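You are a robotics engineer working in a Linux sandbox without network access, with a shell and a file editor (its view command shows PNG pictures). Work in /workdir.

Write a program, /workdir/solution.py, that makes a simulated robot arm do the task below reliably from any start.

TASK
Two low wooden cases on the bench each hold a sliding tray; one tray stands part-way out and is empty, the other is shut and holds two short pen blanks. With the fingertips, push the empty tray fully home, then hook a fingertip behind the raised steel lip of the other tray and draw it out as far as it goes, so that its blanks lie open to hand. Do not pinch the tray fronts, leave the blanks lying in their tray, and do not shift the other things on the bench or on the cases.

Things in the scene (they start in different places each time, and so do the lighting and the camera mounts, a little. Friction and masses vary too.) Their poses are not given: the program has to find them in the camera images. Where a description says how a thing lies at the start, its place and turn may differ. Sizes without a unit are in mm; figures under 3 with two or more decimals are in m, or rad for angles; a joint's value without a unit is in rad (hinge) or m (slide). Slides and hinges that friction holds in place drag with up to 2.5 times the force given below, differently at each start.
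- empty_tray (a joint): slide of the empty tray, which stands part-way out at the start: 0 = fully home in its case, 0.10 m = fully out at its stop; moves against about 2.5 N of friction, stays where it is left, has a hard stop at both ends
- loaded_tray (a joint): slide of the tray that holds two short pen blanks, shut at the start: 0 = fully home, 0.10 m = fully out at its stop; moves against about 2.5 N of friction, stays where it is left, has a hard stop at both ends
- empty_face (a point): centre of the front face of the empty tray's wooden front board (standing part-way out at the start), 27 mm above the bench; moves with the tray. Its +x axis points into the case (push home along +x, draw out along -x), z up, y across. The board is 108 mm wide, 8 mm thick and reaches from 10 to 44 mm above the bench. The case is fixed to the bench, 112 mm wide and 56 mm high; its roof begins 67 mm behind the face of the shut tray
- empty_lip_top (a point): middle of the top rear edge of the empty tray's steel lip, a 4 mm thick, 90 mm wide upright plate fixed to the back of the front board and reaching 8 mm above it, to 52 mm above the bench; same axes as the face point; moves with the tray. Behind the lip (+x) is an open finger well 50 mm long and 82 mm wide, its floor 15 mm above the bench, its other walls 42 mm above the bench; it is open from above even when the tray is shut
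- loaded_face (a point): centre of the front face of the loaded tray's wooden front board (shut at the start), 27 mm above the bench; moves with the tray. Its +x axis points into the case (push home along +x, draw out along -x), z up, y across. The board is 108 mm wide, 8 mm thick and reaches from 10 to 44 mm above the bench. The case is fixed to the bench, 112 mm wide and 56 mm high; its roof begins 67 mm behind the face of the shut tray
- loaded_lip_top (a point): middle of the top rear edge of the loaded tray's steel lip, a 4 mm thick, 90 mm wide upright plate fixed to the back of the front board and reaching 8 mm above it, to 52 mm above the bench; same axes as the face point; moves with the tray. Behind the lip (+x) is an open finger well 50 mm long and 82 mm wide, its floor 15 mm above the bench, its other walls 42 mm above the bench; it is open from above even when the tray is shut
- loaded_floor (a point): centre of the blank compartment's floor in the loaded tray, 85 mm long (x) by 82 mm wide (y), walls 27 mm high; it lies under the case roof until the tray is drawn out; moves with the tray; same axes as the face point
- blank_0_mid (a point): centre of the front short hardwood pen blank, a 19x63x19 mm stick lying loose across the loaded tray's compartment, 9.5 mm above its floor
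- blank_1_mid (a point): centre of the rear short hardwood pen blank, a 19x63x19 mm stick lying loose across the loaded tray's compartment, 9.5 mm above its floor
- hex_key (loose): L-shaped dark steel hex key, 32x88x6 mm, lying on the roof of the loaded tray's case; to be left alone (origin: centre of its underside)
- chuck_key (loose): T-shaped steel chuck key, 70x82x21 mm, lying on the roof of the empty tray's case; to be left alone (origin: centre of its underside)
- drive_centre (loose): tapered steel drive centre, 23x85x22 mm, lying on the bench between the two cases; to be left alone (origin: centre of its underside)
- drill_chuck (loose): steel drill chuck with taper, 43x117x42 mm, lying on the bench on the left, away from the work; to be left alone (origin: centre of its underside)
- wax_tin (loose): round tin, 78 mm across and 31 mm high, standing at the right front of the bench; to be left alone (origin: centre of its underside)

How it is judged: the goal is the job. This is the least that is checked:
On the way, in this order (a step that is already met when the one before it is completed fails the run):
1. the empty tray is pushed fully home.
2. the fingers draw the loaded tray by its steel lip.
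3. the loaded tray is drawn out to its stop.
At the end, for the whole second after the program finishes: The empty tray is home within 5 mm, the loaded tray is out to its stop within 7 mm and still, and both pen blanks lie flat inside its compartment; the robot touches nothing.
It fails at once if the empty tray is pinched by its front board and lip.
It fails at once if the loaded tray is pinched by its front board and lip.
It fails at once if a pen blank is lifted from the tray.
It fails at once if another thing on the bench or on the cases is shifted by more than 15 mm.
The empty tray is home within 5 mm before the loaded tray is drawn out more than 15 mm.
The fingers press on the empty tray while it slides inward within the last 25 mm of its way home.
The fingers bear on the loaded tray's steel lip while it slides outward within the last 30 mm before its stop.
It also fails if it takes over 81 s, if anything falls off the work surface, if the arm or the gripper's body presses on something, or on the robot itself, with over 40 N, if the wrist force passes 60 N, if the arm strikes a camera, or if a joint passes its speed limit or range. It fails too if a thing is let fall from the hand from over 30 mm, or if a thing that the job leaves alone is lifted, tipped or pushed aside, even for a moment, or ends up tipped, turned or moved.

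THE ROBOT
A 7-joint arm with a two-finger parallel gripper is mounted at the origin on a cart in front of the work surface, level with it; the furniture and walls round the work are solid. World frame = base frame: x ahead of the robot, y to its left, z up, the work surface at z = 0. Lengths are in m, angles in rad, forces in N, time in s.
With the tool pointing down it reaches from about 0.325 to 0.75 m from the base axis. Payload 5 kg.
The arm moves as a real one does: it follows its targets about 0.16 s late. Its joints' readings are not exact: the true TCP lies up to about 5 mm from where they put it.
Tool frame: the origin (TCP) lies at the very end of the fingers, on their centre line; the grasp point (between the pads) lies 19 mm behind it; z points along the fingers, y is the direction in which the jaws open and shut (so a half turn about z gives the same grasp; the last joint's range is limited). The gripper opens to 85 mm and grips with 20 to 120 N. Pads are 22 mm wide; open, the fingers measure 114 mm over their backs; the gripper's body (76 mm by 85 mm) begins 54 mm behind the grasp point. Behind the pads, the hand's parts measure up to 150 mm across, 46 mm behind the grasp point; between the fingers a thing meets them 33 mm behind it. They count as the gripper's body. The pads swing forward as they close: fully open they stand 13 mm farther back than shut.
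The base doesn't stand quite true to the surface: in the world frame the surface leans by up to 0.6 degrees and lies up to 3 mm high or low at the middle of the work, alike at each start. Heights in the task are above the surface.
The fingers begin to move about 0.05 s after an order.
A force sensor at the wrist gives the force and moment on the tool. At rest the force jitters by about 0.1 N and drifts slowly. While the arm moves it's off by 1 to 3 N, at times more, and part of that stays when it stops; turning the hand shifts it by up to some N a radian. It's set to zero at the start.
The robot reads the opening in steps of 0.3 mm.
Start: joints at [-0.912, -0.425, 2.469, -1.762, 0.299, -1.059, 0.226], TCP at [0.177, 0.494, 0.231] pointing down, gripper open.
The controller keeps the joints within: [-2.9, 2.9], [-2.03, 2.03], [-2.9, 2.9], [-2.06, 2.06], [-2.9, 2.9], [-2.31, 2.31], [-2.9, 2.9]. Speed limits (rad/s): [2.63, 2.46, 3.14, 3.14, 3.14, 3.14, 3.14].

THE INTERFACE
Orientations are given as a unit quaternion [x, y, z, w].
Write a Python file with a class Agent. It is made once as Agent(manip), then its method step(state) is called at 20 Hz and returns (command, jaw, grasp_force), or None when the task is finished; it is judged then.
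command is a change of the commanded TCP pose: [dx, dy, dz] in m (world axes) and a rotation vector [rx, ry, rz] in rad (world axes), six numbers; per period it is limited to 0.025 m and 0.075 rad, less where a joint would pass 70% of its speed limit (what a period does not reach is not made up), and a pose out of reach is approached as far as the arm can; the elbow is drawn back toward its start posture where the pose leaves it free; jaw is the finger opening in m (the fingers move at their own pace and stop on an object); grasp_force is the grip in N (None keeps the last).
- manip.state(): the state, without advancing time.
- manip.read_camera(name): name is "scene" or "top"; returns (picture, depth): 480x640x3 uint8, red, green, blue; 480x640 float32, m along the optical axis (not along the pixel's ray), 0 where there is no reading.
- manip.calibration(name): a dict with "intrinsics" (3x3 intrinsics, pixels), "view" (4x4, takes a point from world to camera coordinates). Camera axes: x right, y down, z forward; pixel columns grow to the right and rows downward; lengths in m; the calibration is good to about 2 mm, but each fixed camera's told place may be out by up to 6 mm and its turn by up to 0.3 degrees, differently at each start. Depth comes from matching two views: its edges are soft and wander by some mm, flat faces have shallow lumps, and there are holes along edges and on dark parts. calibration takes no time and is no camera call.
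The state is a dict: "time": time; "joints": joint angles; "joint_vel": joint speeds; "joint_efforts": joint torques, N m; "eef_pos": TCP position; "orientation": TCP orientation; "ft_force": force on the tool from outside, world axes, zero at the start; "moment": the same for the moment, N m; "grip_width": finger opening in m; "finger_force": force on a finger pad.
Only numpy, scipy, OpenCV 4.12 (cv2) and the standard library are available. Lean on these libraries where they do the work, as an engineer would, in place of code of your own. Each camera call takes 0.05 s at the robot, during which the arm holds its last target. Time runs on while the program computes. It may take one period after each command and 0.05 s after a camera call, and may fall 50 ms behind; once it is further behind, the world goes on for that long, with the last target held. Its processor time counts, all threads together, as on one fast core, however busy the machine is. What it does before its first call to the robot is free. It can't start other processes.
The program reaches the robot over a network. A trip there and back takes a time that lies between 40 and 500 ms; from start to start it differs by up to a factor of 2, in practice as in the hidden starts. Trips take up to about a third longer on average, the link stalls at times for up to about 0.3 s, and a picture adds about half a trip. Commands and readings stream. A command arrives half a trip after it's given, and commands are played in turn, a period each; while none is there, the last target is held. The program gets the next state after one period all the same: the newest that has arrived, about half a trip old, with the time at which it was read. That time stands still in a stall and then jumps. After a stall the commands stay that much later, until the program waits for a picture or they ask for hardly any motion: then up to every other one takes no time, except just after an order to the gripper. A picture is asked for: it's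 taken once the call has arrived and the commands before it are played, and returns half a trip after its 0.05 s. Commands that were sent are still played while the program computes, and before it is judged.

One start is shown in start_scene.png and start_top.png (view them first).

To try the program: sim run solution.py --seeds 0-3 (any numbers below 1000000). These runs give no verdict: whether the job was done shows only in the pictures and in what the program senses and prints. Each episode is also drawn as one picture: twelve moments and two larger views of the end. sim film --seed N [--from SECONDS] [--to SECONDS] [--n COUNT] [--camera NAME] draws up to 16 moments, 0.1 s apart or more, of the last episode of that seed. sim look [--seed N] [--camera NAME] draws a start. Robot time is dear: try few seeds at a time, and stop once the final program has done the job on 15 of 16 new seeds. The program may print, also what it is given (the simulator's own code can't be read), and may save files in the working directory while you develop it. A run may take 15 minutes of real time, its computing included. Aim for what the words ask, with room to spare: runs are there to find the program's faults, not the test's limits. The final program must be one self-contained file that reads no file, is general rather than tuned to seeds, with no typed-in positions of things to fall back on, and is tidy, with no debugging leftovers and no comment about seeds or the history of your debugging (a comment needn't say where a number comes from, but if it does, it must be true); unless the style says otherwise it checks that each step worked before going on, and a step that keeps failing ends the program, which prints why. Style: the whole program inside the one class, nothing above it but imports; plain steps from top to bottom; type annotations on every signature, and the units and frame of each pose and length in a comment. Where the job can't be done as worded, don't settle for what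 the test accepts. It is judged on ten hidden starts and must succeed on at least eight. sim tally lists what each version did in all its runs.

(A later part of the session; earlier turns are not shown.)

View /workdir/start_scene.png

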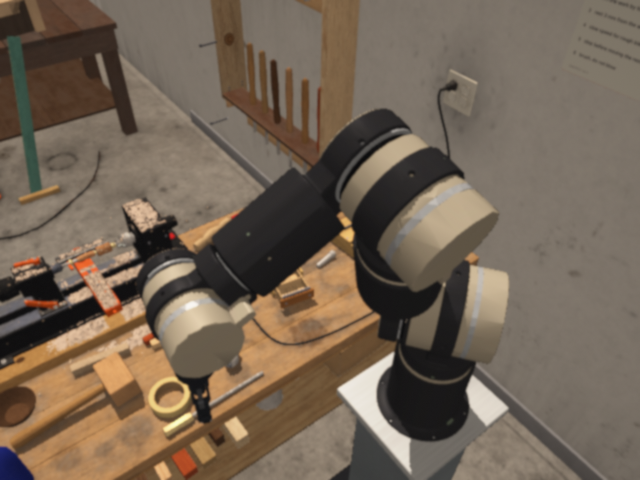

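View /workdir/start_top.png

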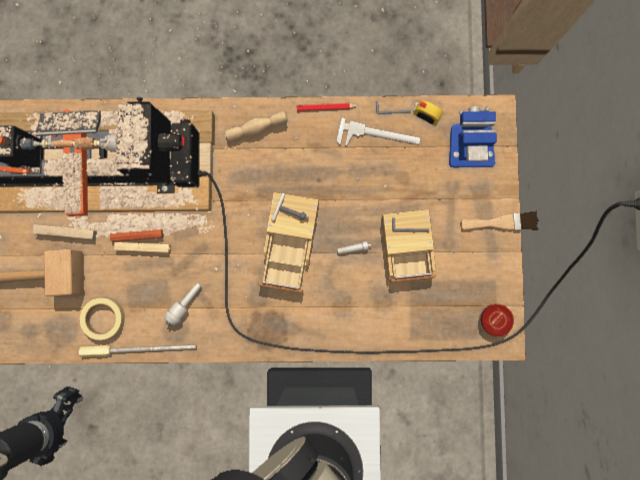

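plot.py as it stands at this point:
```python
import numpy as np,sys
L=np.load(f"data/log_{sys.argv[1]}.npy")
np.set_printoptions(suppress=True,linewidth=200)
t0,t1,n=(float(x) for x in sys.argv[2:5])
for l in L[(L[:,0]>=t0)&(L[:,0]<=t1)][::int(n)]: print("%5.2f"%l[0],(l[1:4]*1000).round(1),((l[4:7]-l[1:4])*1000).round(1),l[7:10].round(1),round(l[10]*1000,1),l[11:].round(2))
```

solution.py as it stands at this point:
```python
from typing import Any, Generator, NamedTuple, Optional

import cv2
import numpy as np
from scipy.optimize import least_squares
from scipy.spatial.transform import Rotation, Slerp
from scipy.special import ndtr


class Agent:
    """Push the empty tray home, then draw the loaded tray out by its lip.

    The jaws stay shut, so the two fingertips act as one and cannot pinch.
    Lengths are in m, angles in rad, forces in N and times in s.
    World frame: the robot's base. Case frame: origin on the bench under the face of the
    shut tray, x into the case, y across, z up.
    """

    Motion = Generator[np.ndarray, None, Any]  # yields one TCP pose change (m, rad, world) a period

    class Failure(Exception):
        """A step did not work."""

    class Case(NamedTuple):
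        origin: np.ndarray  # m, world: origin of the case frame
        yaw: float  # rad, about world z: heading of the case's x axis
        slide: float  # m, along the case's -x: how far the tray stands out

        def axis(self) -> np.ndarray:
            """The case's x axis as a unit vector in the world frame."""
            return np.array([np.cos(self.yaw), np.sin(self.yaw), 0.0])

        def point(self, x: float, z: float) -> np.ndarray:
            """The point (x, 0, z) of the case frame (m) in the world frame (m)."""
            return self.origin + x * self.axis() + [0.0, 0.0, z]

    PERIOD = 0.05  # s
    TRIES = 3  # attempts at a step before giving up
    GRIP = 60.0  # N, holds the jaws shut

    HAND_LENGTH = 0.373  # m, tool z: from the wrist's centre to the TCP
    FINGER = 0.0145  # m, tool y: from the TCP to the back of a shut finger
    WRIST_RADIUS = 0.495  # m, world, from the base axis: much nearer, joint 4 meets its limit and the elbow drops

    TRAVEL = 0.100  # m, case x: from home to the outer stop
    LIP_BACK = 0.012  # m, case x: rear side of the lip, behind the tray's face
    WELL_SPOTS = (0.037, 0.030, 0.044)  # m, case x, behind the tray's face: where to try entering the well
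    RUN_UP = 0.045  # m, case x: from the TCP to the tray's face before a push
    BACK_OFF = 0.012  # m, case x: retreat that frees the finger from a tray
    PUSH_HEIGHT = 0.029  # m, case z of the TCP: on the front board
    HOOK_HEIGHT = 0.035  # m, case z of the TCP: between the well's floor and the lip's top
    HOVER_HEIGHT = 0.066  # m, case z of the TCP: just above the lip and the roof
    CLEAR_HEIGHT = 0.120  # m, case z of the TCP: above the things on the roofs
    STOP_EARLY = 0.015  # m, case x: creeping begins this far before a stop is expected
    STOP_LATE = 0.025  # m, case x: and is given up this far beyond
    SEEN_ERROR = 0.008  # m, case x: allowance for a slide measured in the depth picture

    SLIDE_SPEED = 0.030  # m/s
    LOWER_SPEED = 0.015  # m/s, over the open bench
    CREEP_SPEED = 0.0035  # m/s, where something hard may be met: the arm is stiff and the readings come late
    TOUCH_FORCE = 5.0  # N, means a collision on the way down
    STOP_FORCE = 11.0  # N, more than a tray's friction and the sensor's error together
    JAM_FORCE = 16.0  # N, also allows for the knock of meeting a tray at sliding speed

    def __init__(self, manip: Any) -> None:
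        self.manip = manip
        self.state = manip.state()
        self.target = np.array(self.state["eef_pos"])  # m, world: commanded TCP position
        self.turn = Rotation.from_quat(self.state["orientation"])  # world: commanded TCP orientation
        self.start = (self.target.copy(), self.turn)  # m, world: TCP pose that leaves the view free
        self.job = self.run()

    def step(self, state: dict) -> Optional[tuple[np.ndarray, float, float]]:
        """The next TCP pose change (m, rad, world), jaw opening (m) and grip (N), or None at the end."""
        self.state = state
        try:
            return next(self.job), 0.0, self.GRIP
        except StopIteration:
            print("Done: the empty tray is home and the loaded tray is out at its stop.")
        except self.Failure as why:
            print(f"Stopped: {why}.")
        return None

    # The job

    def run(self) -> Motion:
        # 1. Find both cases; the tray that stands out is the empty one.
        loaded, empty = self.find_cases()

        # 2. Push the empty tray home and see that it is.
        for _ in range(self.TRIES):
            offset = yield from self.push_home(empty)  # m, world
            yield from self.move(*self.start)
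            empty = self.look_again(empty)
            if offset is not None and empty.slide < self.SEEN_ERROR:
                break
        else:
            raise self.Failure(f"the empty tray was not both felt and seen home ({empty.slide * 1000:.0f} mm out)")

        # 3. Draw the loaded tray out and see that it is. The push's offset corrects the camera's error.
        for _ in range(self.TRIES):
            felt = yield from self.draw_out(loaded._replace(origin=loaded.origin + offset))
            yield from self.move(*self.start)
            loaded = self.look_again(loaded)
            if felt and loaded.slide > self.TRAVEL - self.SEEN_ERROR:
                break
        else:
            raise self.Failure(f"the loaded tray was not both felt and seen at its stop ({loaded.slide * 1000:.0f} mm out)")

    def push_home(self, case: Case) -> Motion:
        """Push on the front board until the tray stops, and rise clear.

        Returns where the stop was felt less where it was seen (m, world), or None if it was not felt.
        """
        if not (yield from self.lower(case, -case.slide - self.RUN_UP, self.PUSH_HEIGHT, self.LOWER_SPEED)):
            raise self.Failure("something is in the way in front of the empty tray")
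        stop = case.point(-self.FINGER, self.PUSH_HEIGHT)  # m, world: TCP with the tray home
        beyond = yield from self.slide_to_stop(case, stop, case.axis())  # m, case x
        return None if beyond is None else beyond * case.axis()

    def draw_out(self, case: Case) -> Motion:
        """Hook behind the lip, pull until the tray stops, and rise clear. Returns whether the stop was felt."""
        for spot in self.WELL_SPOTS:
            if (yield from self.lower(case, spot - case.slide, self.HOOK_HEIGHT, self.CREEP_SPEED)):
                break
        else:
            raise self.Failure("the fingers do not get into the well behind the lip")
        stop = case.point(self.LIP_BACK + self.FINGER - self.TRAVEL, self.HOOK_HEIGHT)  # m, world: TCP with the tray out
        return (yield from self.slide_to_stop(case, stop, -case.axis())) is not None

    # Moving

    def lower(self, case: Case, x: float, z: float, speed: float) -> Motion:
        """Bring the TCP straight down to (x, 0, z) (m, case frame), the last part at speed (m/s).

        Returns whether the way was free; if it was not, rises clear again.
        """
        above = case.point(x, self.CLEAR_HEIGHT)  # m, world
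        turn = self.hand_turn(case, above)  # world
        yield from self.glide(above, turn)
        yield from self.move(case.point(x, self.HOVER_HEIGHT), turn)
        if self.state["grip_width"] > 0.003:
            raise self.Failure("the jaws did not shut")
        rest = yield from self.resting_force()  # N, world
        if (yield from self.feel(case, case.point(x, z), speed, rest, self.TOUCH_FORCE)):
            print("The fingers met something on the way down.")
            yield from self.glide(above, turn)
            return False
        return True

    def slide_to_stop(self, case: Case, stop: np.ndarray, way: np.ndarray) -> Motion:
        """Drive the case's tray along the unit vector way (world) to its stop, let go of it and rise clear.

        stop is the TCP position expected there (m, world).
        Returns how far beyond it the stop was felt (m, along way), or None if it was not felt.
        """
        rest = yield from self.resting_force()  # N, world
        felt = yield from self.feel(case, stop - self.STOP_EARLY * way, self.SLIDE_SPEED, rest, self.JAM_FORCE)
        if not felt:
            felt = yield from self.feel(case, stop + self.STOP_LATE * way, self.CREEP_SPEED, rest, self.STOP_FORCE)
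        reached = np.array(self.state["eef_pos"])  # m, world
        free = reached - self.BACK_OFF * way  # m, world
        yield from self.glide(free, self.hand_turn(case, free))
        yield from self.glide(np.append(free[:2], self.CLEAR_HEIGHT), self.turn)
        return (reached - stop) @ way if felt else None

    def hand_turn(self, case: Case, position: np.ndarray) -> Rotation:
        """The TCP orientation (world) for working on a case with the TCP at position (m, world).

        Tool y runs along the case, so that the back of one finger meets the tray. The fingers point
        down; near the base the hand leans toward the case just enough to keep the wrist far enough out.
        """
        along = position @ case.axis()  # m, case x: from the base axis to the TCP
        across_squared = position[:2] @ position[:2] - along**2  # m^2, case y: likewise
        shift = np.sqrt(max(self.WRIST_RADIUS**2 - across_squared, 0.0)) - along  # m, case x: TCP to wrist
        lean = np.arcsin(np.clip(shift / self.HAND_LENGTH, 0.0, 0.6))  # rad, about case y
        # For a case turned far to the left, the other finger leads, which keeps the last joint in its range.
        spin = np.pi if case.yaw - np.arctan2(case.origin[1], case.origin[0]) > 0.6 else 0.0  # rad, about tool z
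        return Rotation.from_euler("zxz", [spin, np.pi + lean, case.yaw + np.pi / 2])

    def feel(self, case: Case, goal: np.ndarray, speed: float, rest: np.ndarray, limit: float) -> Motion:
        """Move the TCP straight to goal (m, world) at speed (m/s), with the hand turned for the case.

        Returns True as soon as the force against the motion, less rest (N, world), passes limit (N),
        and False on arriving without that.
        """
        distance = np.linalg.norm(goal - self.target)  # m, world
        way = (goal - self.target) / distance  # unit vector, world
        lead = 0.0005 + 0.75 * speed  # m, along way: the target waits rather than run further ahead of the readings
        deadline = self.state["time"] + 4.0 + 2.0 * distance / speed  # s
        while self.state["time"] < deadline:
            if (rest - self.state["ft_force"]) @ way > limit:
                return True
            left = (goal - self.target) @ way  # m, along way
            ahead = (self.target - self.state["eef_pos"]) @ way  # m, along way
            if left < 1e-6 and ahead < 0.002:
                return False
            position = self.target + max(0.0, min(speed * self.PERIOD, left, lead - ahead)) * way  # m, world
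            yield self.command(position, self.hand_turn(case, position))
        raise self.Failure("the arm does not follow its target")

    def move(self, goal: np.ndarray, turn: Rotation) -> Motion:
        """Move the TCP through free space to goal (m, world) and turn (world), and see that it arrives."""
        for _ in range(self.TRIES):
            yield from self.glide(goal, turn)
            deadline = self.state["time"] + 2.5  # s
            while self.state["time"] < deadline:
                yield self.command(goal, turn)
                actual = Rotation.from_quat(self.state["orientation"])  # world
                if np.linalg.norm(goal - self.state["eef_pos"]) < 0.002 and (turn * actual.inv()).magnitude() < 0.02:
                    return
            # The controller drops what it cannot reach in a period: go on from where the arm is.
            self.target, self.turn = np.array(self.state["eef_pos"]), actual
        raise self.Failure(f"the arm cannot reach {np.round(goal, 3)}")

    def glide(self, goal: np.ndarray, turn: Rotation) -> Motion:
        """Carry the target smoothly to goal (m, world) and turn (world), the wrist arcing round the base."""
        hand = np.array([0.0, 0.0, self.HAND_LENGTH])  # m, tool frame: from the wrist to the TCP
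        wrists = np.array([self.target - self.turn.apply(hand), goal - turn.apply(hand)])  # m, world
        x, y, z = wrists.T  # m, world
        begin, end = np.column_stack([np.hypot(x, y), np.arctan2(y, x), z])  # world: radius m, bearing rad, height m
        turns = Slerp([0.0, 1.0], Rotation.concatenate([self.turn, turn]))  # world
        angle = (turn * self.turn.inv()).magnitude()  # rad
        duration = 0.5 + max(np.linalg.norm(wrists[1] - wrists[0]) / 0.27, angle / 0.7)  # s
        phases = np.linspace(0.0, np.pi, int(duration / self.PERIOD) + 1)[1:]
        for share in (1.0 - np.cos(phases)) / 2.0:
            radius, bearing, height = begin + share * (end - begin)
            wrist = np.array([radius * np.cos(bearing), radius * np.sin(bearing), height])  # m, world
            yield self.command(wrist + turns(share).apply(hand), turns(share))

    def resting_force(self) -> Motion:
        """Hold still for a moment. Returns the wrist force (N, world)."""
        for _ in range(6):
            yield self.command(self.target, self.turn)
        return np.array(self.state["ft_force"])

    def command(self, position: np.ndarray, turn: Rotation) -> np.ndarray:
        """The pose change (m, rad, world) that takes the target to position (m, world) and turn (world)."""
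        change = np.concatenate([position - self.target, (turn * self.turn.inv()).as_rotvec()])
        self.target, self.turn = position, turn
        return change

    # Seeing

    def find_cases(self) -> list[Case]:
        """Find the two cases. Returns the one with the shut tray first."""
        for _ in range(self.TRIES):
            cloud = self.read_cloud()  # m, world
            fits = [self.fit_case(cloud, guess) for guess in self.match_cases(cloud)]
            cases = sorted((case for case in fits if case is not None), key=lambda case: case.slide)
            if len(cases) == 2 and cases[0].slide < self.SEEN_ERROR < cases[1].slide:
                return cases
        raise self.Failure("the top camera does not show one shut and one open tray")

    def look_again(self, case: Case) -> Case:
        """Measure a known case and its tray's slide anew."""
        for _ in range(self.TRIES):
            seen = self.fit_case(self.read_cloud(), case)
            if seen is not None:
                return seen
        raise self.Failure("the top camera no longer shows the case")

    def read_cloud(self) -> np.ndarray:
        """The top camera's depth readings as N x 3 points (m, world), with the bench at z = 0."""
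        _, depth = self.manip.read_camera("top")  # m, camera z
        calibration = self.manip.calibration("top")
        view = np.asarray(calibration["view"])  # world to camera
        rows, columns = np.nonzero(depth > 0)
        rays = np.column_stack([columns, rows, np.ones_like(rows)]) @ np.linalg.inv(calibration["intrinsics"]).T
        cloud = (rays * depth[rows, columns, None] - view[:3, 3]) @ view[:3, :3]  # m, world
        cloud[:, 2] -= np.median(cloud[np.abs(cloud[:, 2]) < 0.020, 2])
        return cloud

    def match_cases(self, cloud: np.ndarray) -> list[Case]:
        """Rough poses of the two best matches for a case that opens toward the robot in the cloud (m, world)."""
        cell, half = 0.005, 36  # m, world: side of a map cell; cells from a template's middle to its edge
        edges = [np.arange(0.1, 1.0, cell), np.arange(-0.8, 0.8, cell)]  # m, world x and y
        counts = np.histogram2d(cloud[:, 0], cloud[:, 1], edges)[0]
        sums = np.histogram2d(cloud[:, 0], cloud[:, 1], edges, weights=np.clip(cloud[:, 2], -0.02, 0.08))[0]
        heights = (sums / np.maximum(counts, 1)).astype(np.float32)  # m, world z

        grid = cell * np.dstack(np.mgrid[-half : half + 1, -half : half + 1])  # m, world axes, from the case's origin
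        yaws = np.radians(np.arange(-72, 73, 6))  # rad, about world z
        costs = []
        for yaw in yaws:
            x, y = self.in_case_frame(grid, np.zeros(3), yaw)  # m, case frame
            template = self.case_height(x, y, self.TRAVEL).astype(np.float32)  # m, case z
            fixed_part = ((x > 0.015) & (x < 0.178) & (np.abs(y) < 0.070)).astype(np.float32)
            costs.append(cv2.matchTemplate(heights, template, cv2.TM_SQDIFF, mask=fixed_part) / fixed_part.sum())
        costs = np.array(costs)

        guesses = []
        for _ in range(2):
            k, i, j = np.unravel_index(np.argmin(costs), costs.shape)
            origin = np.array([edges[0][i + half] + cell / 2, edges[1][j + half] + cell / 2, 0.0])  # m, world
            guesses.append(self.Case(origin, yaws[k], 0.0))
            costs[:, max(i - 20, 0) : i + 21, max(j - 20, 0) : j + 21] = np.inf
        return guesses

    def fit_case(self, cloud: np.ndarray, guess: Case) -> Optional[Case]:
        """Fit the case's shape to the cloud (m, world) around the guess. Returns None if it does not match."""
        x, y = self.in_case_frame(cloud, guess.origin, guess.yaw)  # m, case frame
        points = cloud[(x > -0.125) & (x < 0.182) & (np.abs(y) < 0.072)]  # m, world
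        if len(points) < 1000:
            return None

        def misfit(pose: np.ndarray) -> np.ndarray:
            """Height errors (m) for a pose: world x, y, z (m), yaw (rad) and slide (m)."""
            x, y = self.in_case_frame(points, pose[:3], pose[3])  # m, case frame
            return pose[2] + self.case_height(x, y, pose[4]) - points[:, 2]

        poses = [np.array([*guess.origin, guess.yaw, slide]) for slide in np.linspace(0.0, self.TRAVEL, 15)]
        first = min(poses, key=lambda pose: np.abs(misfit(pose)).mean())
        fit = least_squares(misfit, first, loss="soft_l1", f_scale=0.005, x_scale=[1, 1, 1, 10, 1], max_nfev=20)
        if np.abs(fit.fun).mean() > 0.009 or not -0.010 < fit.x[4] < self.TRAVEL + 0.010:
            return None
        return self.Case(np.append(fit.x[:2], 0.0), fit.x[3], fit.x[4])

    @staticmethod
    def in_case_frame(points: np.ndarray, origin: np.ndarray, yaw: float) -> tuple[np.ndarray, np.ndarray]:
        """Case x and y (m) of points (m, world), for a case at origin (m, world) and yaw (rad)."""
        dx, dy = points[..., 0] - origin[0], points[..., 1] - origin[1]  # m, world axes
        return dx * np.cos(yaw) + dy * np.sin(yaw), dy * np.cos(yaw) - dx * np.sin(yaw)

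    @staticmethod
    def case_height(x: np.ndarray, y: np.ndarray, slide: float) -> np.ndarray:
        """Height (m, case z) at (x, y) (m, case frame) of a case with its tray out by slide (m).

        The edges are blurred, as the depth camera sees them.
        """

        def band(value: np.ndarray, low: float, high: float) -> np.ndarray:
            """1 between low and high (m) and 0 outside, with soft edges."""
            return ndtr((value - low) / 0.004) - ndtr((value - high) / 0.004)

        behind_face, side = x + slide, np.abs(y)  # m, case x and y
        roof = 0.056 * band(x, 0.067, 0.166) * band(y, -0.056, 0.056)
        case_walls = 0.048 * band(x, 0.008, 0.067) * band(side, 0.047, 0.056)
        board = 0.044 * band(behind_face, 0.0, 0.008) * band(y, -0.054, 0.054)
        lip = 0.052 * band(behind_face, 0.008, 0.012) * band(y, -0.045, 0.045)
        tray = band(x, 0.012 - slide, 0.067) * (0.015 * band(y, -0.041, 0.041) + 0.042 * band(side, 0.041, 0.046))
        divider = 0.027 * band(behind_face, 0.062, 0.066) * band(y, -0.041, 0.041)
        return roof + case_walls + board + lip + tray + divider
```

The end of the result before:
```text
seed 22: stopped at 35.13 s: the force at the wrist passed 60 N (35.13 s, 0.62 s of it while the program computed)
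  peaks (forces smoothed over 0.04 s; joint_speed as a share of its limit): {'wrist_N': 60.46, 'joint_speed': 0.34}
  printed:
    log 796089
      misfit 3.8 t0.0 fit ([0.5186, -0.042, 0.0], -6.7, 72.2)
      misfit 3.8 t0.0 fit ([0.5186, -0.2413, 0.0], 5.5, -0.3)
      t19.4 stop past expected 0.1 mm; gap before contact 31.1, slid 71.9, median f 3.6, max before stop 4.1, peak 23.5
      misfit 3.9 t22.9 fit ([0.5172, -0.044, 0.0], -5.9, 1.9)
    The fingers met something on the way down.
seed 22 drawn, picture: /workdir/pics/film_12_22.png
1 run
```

```bash
cd /workdir; python3 plot.py 796089 32 36 2
```

```bash
cd /workdir; python3 - <<'E'
s=open("solution.py").read()
a=s.index("        # 2. Push the empty"); b=s.index("    # Moving")
s=s[:a]+'''        # 2. Push the empty tray home and see that it is.
        for _ in range(self.TRIES):
            felt = (yield from self.push_home(empty)) is not None
            yield from self.move(*self.start)
            empty = self.look_again(empty)
            if felt and empty.slide < self.SEEN_ERROR:
                break
        else:
            raise self.Failure(f"the empty tray was not felt and seen home ({empty.slide * 1000:.0f} mm out)")

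        # 3. Touch the shut tray's face: the camera alone does not place the narrow finger well closely enough.
        for _ in range(self.TRIES):
            offset = yield from self.push_home(loaded)  # m, world
            if offset is not None:
                break
        else:
            raise self.Failure("the loaded tray's face was not felt where it was seen")

        # 4. Draw the loaded tray out and see that it is.
        loaded = loaded._replace(slide=0.0)
        for _ in range(self.TRIES):
            felt = yield from self.draw_out(loaded._replace(origin=loaded.origin + offset))
            yield from self.move(*self.start)
            loaded = loaded._replace(slide=self.look_again(loaded).slide)
            if felt and loaded.slide > self.TRAVEL - self.SEEN_ERROR:
                break
        else:
            raise self.Failure(f"the loaded tray was not felt and seen at its stop ({loaded.slide * 1000:.0f} mm out)")

    def push_home(self, case: Case) -> Motion:
        """Push on the front board until the tray stands against its inner stop, and rise clear.

        Returns where the stop was felt less where it was seen (m, world), or None if it was not felt.
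        """
        if not (yield from self.lower(case, -case.slide - self.RUN_UP, self.PUSH_HEIGHT)):
            return None
        stop = case.point(-self.FINGER, self.PUSH_HEIGHT)  # m, world: TCP with the tray home
        beyond = yield from self.slide_to_stop(case, stop, case.axis())  # m, case x
        return None if beyond is None else beyond * case.axis()

    def draw_out(self, case: Case) -> Motion:
        """Hook behind the lip, pull until the tray stops, and rise clear. Returns whether the stop was felt."""
        if not (yield from self.lower(case, self.WELL_MIDDLE - case.slide, self.HOOK_HEIGHT)):
            return False
        stop = case.point(self.LIP_BACK + self.FINGER - self.TRAVEL, self.HOOK_HEIGHT)  # m, world: TCP, tray out
        return (yield from self.slide_to_stop(case, stop, -case.axis())) is not None

'''+s[b:]
s=s.replace("x: float, z: float, speed: float)","x: float, z: float)").replace("(m, case frame), the last part at speed (m/s).","(m, case frame).").replace("case.point(x, z), speed, rest","case.point(x, z), self.LOWER_SPEED, rest")
s=s.replace("    WELL_SPOTS = (0.037, 0.030, 0.044)  # m, case x, behind the tray's face: where to try entering the well","    WELL_MIDDLE = 0.037  # m, case x: middle of the finger well, behind the tray's face")
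s=s.replace("0.015  # m/s, over the open bench","0.015  # m/s").replace("where something hard may be met:","near a stop:")
s=s.replace("HOVER_HEIGHT = 0.066","HOVER_HEIGHT = 0.068")
open("solution.py","w").write(s)
w=open("wrap.txt").read().replace("f[:j][d[:j]<d[j]-.004].max()","f[:j][d[:j]<d[j]-.004].max(initial=0)")
open("wrap.txt","w").write(w)
E
cat solution.py wrap.txt > dev.py; for s in 13 22 29; do sim run dev.py --seeds $s; done
```

```text
seed 13: ran (57.59 s, 0.75 s of it while the program computed)
  peaks (forces smoothed over 0.04 s; joint_speed as a share of its limit): {'wrist_N': 29.63, 'joint_speed': 0.34}
  printed:
    log 138610
      misfit 4.3 t0.0 fit ([0.6003, 0.058, 0.0], -30.5, 87.7)
      misfit 4.1 t0.0 fit ([0.5379, -0.2315, 0.0], -8.3, -0.8)
      t17.6 stop past expected -1.5 mm; gap before contact 33.3, slid 83.8, median f 4.7, max before stop 5.3, peak 25.1
      misfit 4.1 t20.8 fit ([0.5991, 0.0556, 0.0], -29.3, 0.9)
      t35.9 stop past expected -4.5 mm; gap before contact 24.9, slid 0.4, median f 11.3, max before stop 0.3, peak 18.8
      t51.8 stop past expected 2.3 mm; gap before contact 13.5, slid 99.5, median f 2.9, max before stop 3.4, peak 18.9
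      misfit 5.3 t55.5 fit ([0.539, -0.2327, 0.0], -8.1, 101.3)
    Done: the empty tray is home and the loaded tray is out at its stop.
      q [-2.84 -0.93  2.19 -1.96  0.3  -1.1  -1.81] [-0.81 -0.43  2.77 -1.49  0.54 -0.53  0.23]
seed 13 drawn, picture: /workdir/pics/film_13_13.png
1 run
seed 22: ran (66.55 s, 0.78 s of it while the program computed)
  peaks (forces smoothed over 0.04 s; joint_speed as a share of its limit): {'wrist_N': 28.25, 'joint_speed': 0.34}
  printed:
    log 187857
      misfit 3.8 t0.0 fit ([0.5186, -0.042, 0.0], -6.7, 72.2)
      misfit 3.8 t0.0 fit ([0.5186, -0.2413, 0.0], 5.5, -0.3)
      t19.6 stop past expected 0.0 mm; gap before contact 31.2, slid 71.8, median f 3.7, max before stop 4.2, peak 23.5
      misfit 3.9 t23.0 fit ([0.5181, -0.0429, 0.0], -6.3, 2.6)
      t40.9 stop past expected 1.8 mm; gap before contact 31.7, slid 0.4, median f 12.2, max before stop 0.6, peak 19.9
      t60.1 stop past expected 2.3 mm; gap before contact 13.1, slid 99.8, median f 6.0, max before stop 6.6, peak 14.0
      misfit 5.2 t64.1 fit ([0.5213, -0.2398, 0.0], 4.8, 102.5)
    Done: the empty tray is home and the loaded tray is out at its stop.
      q [-2.84 -0.91  2.13 -1.98  0.3  -1.12 -2.11] [-0.8  -0.42  2.81 -1.54  0.6  -0.52  0.23]
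seed 22 drawn, picture: /workdir/pics/film_14_22.png
1 run
seed 29: ran (63.03 s, 0.77 s of it while the program computed)
  peaks (forces smoothed over 0.04 s; joint_speed as a share of its limit): {'wrist_N': 23.36, 'joint_speed': 0.32}
  printed:
    log 245428
      misfit 3.7 t0.0 fit ([0.4367, 0.0559, 0.0], -7.1, -0.2)
      misfit 4.1 t0.0 fit ([0.4843, -0.2253, 0.0], 23.0, 61.0)
      t19.7 stop past expected 0.6 mm; gap before contact 33.7, slid 58.6, median f 3.0, max before stop 3.8, peak 21.0
      misfit 3.7 t24.1 fit ([0.4837, -0.2252, 0.0], 23.0, 0.9)
      t40.6 stop past expected 1.6 mm; gap before contact 31.6, slid 0.6, median f 11.7, max before stop 0.6, peak 19.1
      t57.5 stop past expected 4.6 mm; gap before contact 11.4, slid 103.9, median f 4.8, max before stop 5.5, peak 22.8
      misfit 4.4 t60.6 fit ([0.4383, 0.0553, 0.0], -7.1, 103.3)
    Done: the empty tray is home and the loaded tray is out at its stop.
      q [-2.74 -0.92  2.27 -1.98  0.15 -1.07 -1.34] [-0.84 -0.36  2.85 -1.75  0.86 -0.58  0.65]
seed 29 drawn, picture: /workdir/pics/film_15_29.png
1 run
```

```bash
cd /workdir; python3 - <<'E'
s=open("solution.py").read()
def rep(a,b):
    global s
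    assert s.count(a)==1,a
    s=s.replace(a,b)
rep('''    STOP_EARLY = 0.015  # m, case x: creeping begins this far before a stop is expected
    STOP_LATE = 0.025  # m, case x: and is given up this far beyond
''','''    PUSH_CREEP = 0.015  # m, case x: creeping begins this far before a stop placed by the camera
    PULL_CREEP = 0.006  # m, case x: creeping begins this far before a stop placed by touch
    OVERRUN = 0.025  # m, case x: creeping is given up this far beyond the expected stop
''')
rep("LOWER_SPEED = 0.015","LOWER_SPEED = 0.020")
rep("TOUCH_FORCE = 5.0","TOUCH_FORCE = 7.0")
rep("stop, case.axis())  # m","stop, case.axis(), self.PUSH_CREEP)  # m")
rep("stop, -case.axis()))","stop, -case.axis(), self.PULL_CREEP))")
rep("way: np.ndarray) -> Motion","way: np.ndarray, creep: float) -> Motion")
rep("stop is the TCP position expected there (m, world).","stop is the TCP position expected there (m, world); the last creep (m, along way) is taken slowly.")
rep("self.STOP_EARLY * way","creep * way")
rep("self.STOP_LATE","self.OVERRUN")
rep("    def run(self) -> Motion:\n",'    def run(self) -> Motion:\n        """The whole job, step by step."""\n')
open("solution.py","w").write(s)
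E
awk 'length>120' solution.py; sed -n 36,135p solution.py; sim run solution.py --seeds 100-103
```

```text

    PERIOD = 0.05  # s
    TRIES = 3  # attempts at a step before giving up
    GRIP = 60.0  # N, holds the jaws shut

    HAND_LENGTH = 0.373  # m, tool z: from the wrist's centre to the TCP
    FINGER = 0.0145  # m, tool y: from the TCP to the back of a shut finger
    WRIST_RADIUS = 0.495  # m, world, from the base axis: much nearer, joint 4 meets its limit and the elbow drops

    TRAVEL = 0.100  # m, case x: from home to the outer stop
    LIP_BACK = 0.012  # m, case x: rear side of the lip, behind the tray's face
    WELL_MIDDLE = 0.037  # m, case x: middle of the finger well, behind the tray's face
    RUN_UP = 0.045  # m, case x: from the TCP to the tray's face before a push
    BACK_OFF = 0.012  # m, case x: retreat that frees the finger from a tray
    PUSH_HEIGHT = 0.029  # m, case z of the TCP: on the front board
    HOOK_HEIGHT = 0.035  # m, case z of the TCP: between the well's floor and the lip's top
    HOVER_HEIGHT = 0.068  # m, case z of the TCP: just above the lip and the roof
    CLEAR_HEIGHT = 0.120  # m, case z of the TCP: above the things on the roofs
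    PUSH_CREEP = 0.015  # m, case x: creeping begins this far before a stop placed by the camera
    PULL_CREEP = 0.006  # m, case x: creeping begins this far before a stop placed by touch
    OVERRUN = 0.025  # m, case x: creeping is given up this far beyond the expected stop
    SEEN_ERROR = 0.008  # m, case x: allowance for a slide measured in the depth picture

    SLIDE_SPEED = 0.030  # m/s
    LOWER_SPEED = 0.020  # m/s
    CREEP_SPEED = 0.0035  # m/s, near a stop: the arm is stiff and the readings come late
    TOUCH_FORCE = 7.0  # N, means a collision on the way down
    STOP_FORCE = 11.0  # N, more than a tray's friction and the sensor's error together
    JAM_FORCE = 16.0  # N, also allows for the knock of meeting a tray at sliding speed

    def __init__(self, manip: Any) -> None:
        self.manip = manip
        self.state = manip.state()
        self.target = np.array(self.state["eef_pos"])  # m, world: commanded TCP position
        self.turn = Rotation.from_quat(self.state["orientation"])  # world: commanded TCP orientation
        self.start = (self.target.copy(), self.turn)  # m, world: TCP pose that leaves the view free
        self.job = self.run()

    def step(self, state: dict) -> Optional[tuple[np.ndarray, float, float]]:
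        """The next TCP pose change (m, rad, world), jaw opening (m) and grip (N), or None at the end."""
        self.state = state
        try:
            return next(self.job), 0.0, self.GRIP
        except StopIteration:
            print("Done: the empty tray is home and the loaded tray is out at its stop.")
        except self.Failure as why:
            print(f"Stopped: {why}.")
        return None

    # The job

    def run(self) -> Motion:
        """The whole job, step by step."""
        # 1. Find both cases; the tray that stands out is the empty one.
        loaded, empty = self.find_cases()

        # 2. Push the empty tray home and see that it is.
        for _ in range(self.TRIES):
            felt = (yield from self.push_home(empty)) is not None
            yield from self.move(*self.start)
            empty = self.look_again(empty)
            if felt and empty.slide < self.SEEN_ERROR:
                break
        else:
            raise self.Failure(f"the empty tray was not felt and seen home ({empty.slide * 1000:.0f} mm out)")

        # 3. Touch the shut tray's face: the camera alone does not place the narrow finger well closely enough.
        for _ in range(self.TRIES):
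            offset = yield from self.push_home(loaded)  # m, world
            if offset is not None:
                break
        else:
            raise self.Failure("the loaded tray's face was not felt where it was seen")

        # 4. Draw the loaded tray out and see that it is.
        loaded = loaded._replace(slide=0.0)
        for _ in range(self.TRIES):
            felt = yield from self.draw_out(loaded._replace(origin=loaded.origin + offset))
            yield from self.move(*self.start)
            loaded = loaded._replace(slide=self.look_again(loaded).slide)
            if felt and loaded.slide > self.TRAVEL - self.SEEN_ERROR:
                break
        else:
            raise self.Failure(f"the loaded tray was not felt and seen at its stop ({loaded.slide * 1000:.0f} mm out)")

    def push_home(self, case: Case) -> Motion:
        """Push on the front board until the tray stands against its inner stop, and rise clear.

        Returns where the stop was felt less where it was seen (m, world), or None if it was not felt.
        """
        if not (yield from self.lower(case, -case.slide - self.RUN_UP, self.PUSH_HEIGHT)):
            return None
        stop = case.point(-self.FINGER, self.PUSH_HEIGHT)  # m, world: TCP with the tray home
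        beyond = yield from self.slide_to_stop(case, stop, case.axis(), self.PUSH_CREEP)  # m, case x
        return None if beyond is None else beyond * case.axis()

    def draw_out(self, case: Case) -> Motion:
        """Hook behind the lip, pull until the tray stops, and rise clear. Returns whether the stop was felt."""
        if not (yield from self.lower(case, self.WELL_MIDDLE - case.slide, self.HOOK_HEIGHT)):
            return False
seed 100: ran (58.98 s, 0.8 s of it while the program computed)
  peaks (forces smoothed over 0.04 s; joint_speed as a share of its limit): {'wrist_N': 28.54, 'joint_speed': 0.31}
  printed:
    Done: the empty tray is home and the loaded tray is out at its stop.
seed 101: ran (54.39 s, 0.81 s of it while the program computed)
  peaks (forces smoothed over 0.04 s; joint_speed as a share of its limit): {'wrist_N': 30.7, 'joint_speed': 0.34}
  printed:
    Done: the empty tray is home and the loaded tray is out at its stop.
seed 102: ran (52.09 s, 0.78 s of it while the program computed)
  peaks (forces smoothed over 0.04 s; joint_speed as a share of its limit): {'wrist_N': 29.17, 'joint_speed': 0.34}
  printed:
    Done: the empty tray is home and the loaded tray is out at its stop.
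seed 103: ran (55.66 s, 0.73 s of it while the program computed)
  peaks (forces smoothed over 0.04 s; joint_speed as a share of its limit): {'wrist_N': 22.92, 'joint_speed': 0.31}
  printed:
    Done: the empty tray is home and the loaded tray is out at its stop.
seed 100 drawn, picture: /workdir/pics/film_19_100.png
seed 101 drawn, picture: /workdir/pics/film_19_101.png
seed 102 drawn, picture: /workdir/pics/film_19_102.png
seed 103 drawn, picture: /workdir/pics/film_19_103.png
4 run
```

```bash
cd /workdir; sim run solution.py --seeds 104-109 | grep -v -e printed: -e drawn; sim run solution.py --seeds 110-115 | grep -v -e printed: -e drawn; sim tally | tail -3
python3 -c "
import cv2,numpy as np,glob
I=[]
for s in range(100,116):
    a=cv2.imread(glob.glob(f'pics/film_*_{s}.png')[0])[675:,:600][130:330,190:480]
    a=cv2.resize(a,None,fx=1.7,fy=1.7,interpolation=cv2.INTER_CUBIC);cv2.putText(a,str(s),(5,20),0,.7,(255,255,255),2);I.append(a)
cv2.imwrite('a.png',np.vstack([np.hstack(I[i:i+4]) for i in range(0,16,4)]))"
```

View /workdir/a.png

```text
seed 104: ran (57.67 s, 0.81 s of it while the program computed)
  peaks (forces smoothed over 0.04 s; joint_speed as a share of its limit): {'wrist_N': 26.78, 'joint_speed': 0.33}
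    Done: the empty tray is home and the loaded tray is out at its stop.
seed 105: ran (52.48 s, 0.79 s of it while the program computed)
  peaks (forces smoothed over 0.04 s; joint_speed as a share of its limit): {'wrist_N': 29.77, 'joint_speed': 0.31}
    Done: the empty tray is home and the loaded tray is out at its stop.
seed 106: ran (55.99 s, 0.88 s of it while the program computed)
  peaks (forces smoothed over 0.04 s; joint_speed as a share of its limit): {'wrist_N': 30.27, 'joint_speed': 0.33}
    Done: the empty tray is home and the loaded tray is out at its stop.
seed 107: ran (60.78 s, 0.78 s of it while the program computed)
  peaks (forces smoothed over 0.04 s; joint_speed as a share of its limit): {'wrist_N': 29.03, 'joint_speed': 0.31}
    Done: the empty tray is home and the loaded tray is out at its stop.
seed 108: ran (54.69 s, 0.78 s of it while the program computed)
  peaks (forces smoothed over 0.04 s; joint_speed as a share of its limit): {'wrist_N': 22.68, 'joint_speed': 0.34}
    Done: the empty tray is home and the loaded tray is out at its stop.
seed 109: ran (57.98 s, 0.79 s of it while the program computed)
  peaks (forces smoothed over 0.04 s; joint_speed as a share of its limit): {'wrist_N': 27.15, 'joint_speed': 0.34}
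    Done: the empty tray is home and the loaded tray is out at its stop.
6 run
seed 110: ran (59.53 s, 0.73 s of it while the program computed)
  peaks (forces smoothed over 0.04 s; joint_speed as a share of its limit): {'wrist_N': 29.77, 'joint_speed': 0.34}
    Done: the empty tray is home and the loaded tray is out at its stop.
seed 111: ran (54.45 s, 0.73 s of it while the program computed)
  peaks (forces smoothed over 0.04 s; joint_speed as a share of its limit): {'wrist_N': 24.8, 'joint_speed': 0.33}
    Done: the empty tray is home and the loaded tray is out at its stop.
seed 112: ran (54.87 s, 0.77 s of it while the program computed)
  peaks (forces smoothed over 0.04 s; joint_speed as a share of its limit): {'wrist_N': 27.68, 'joint_speed': 0.33}
    Done: the empty tray is home and the loaded tray is out at its stop.
seed 113: ran (52.88 s, 0.73 s of it while the program computed)
  peaks (forces smoothed over 0.04 s; joint_speed as a share of its limit): {'wrist_N': 30.81, 'joint_speed': 0.33}
    Done: the empty tray is home and the loaded tray is out at its stop.
seed 114: ran (62.06 s, 0.78 s of it while the program computed)
  peaks (forces smoothed over 0.04 s; joint_speed as a share of its limit): {'wrist_N': 28.67, 'joint_speed': 0.34}
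    Done: the empty tray is home and the loaded tray is out at its stop.
seed 115: ran (58.03 s, 0.76 s of it while the program computed)
  peaks (forces smoothed over 0.04 s; joint_speed as a share of its limit): {'wrist_N': 22.43, 'joint_speed': 0.31}
    Done: the empty tray is home and the loaded tray is out at its stop.
6 run
version 6, dev.py: 1 runs, on seeds 22; peak wrist force 60 N, highest fall 0 mm, largest shift of a thing to be left alone 0 mm
version 7, dev.py: 3 runs, on seeds 13,22,29; peak wrist force 30 N, highest fall 0 mm, largest shift of a thing to be left alone 0 mm
version 8, solution.py as it stands: 16 runs, on seeds 100-115; peak wrist force 31 N, highest fall 0 mm, largest shift of a thing to be left alone 0 mm
```

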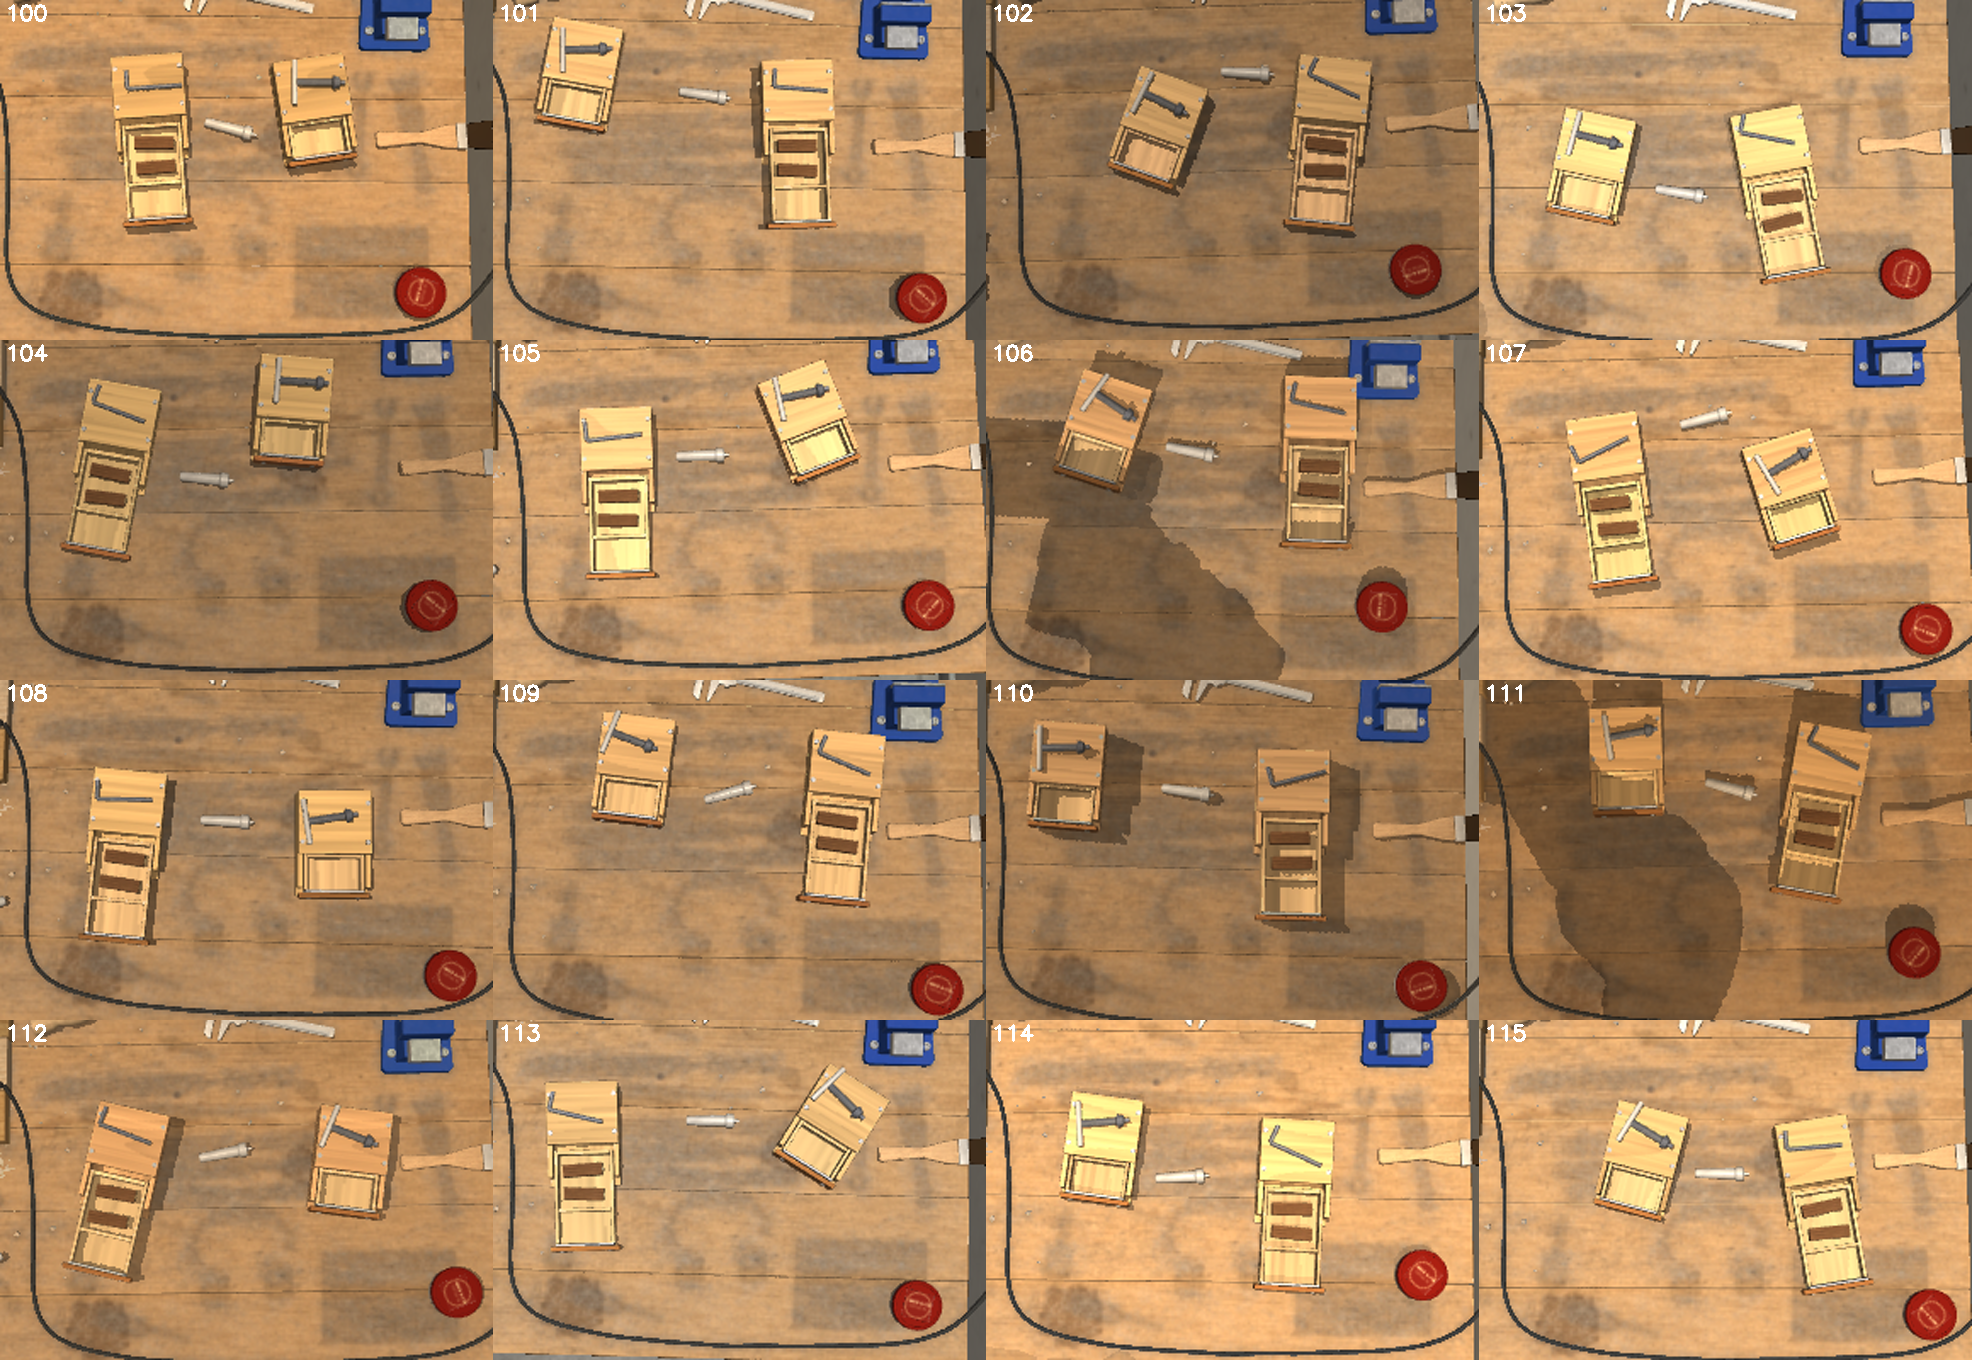

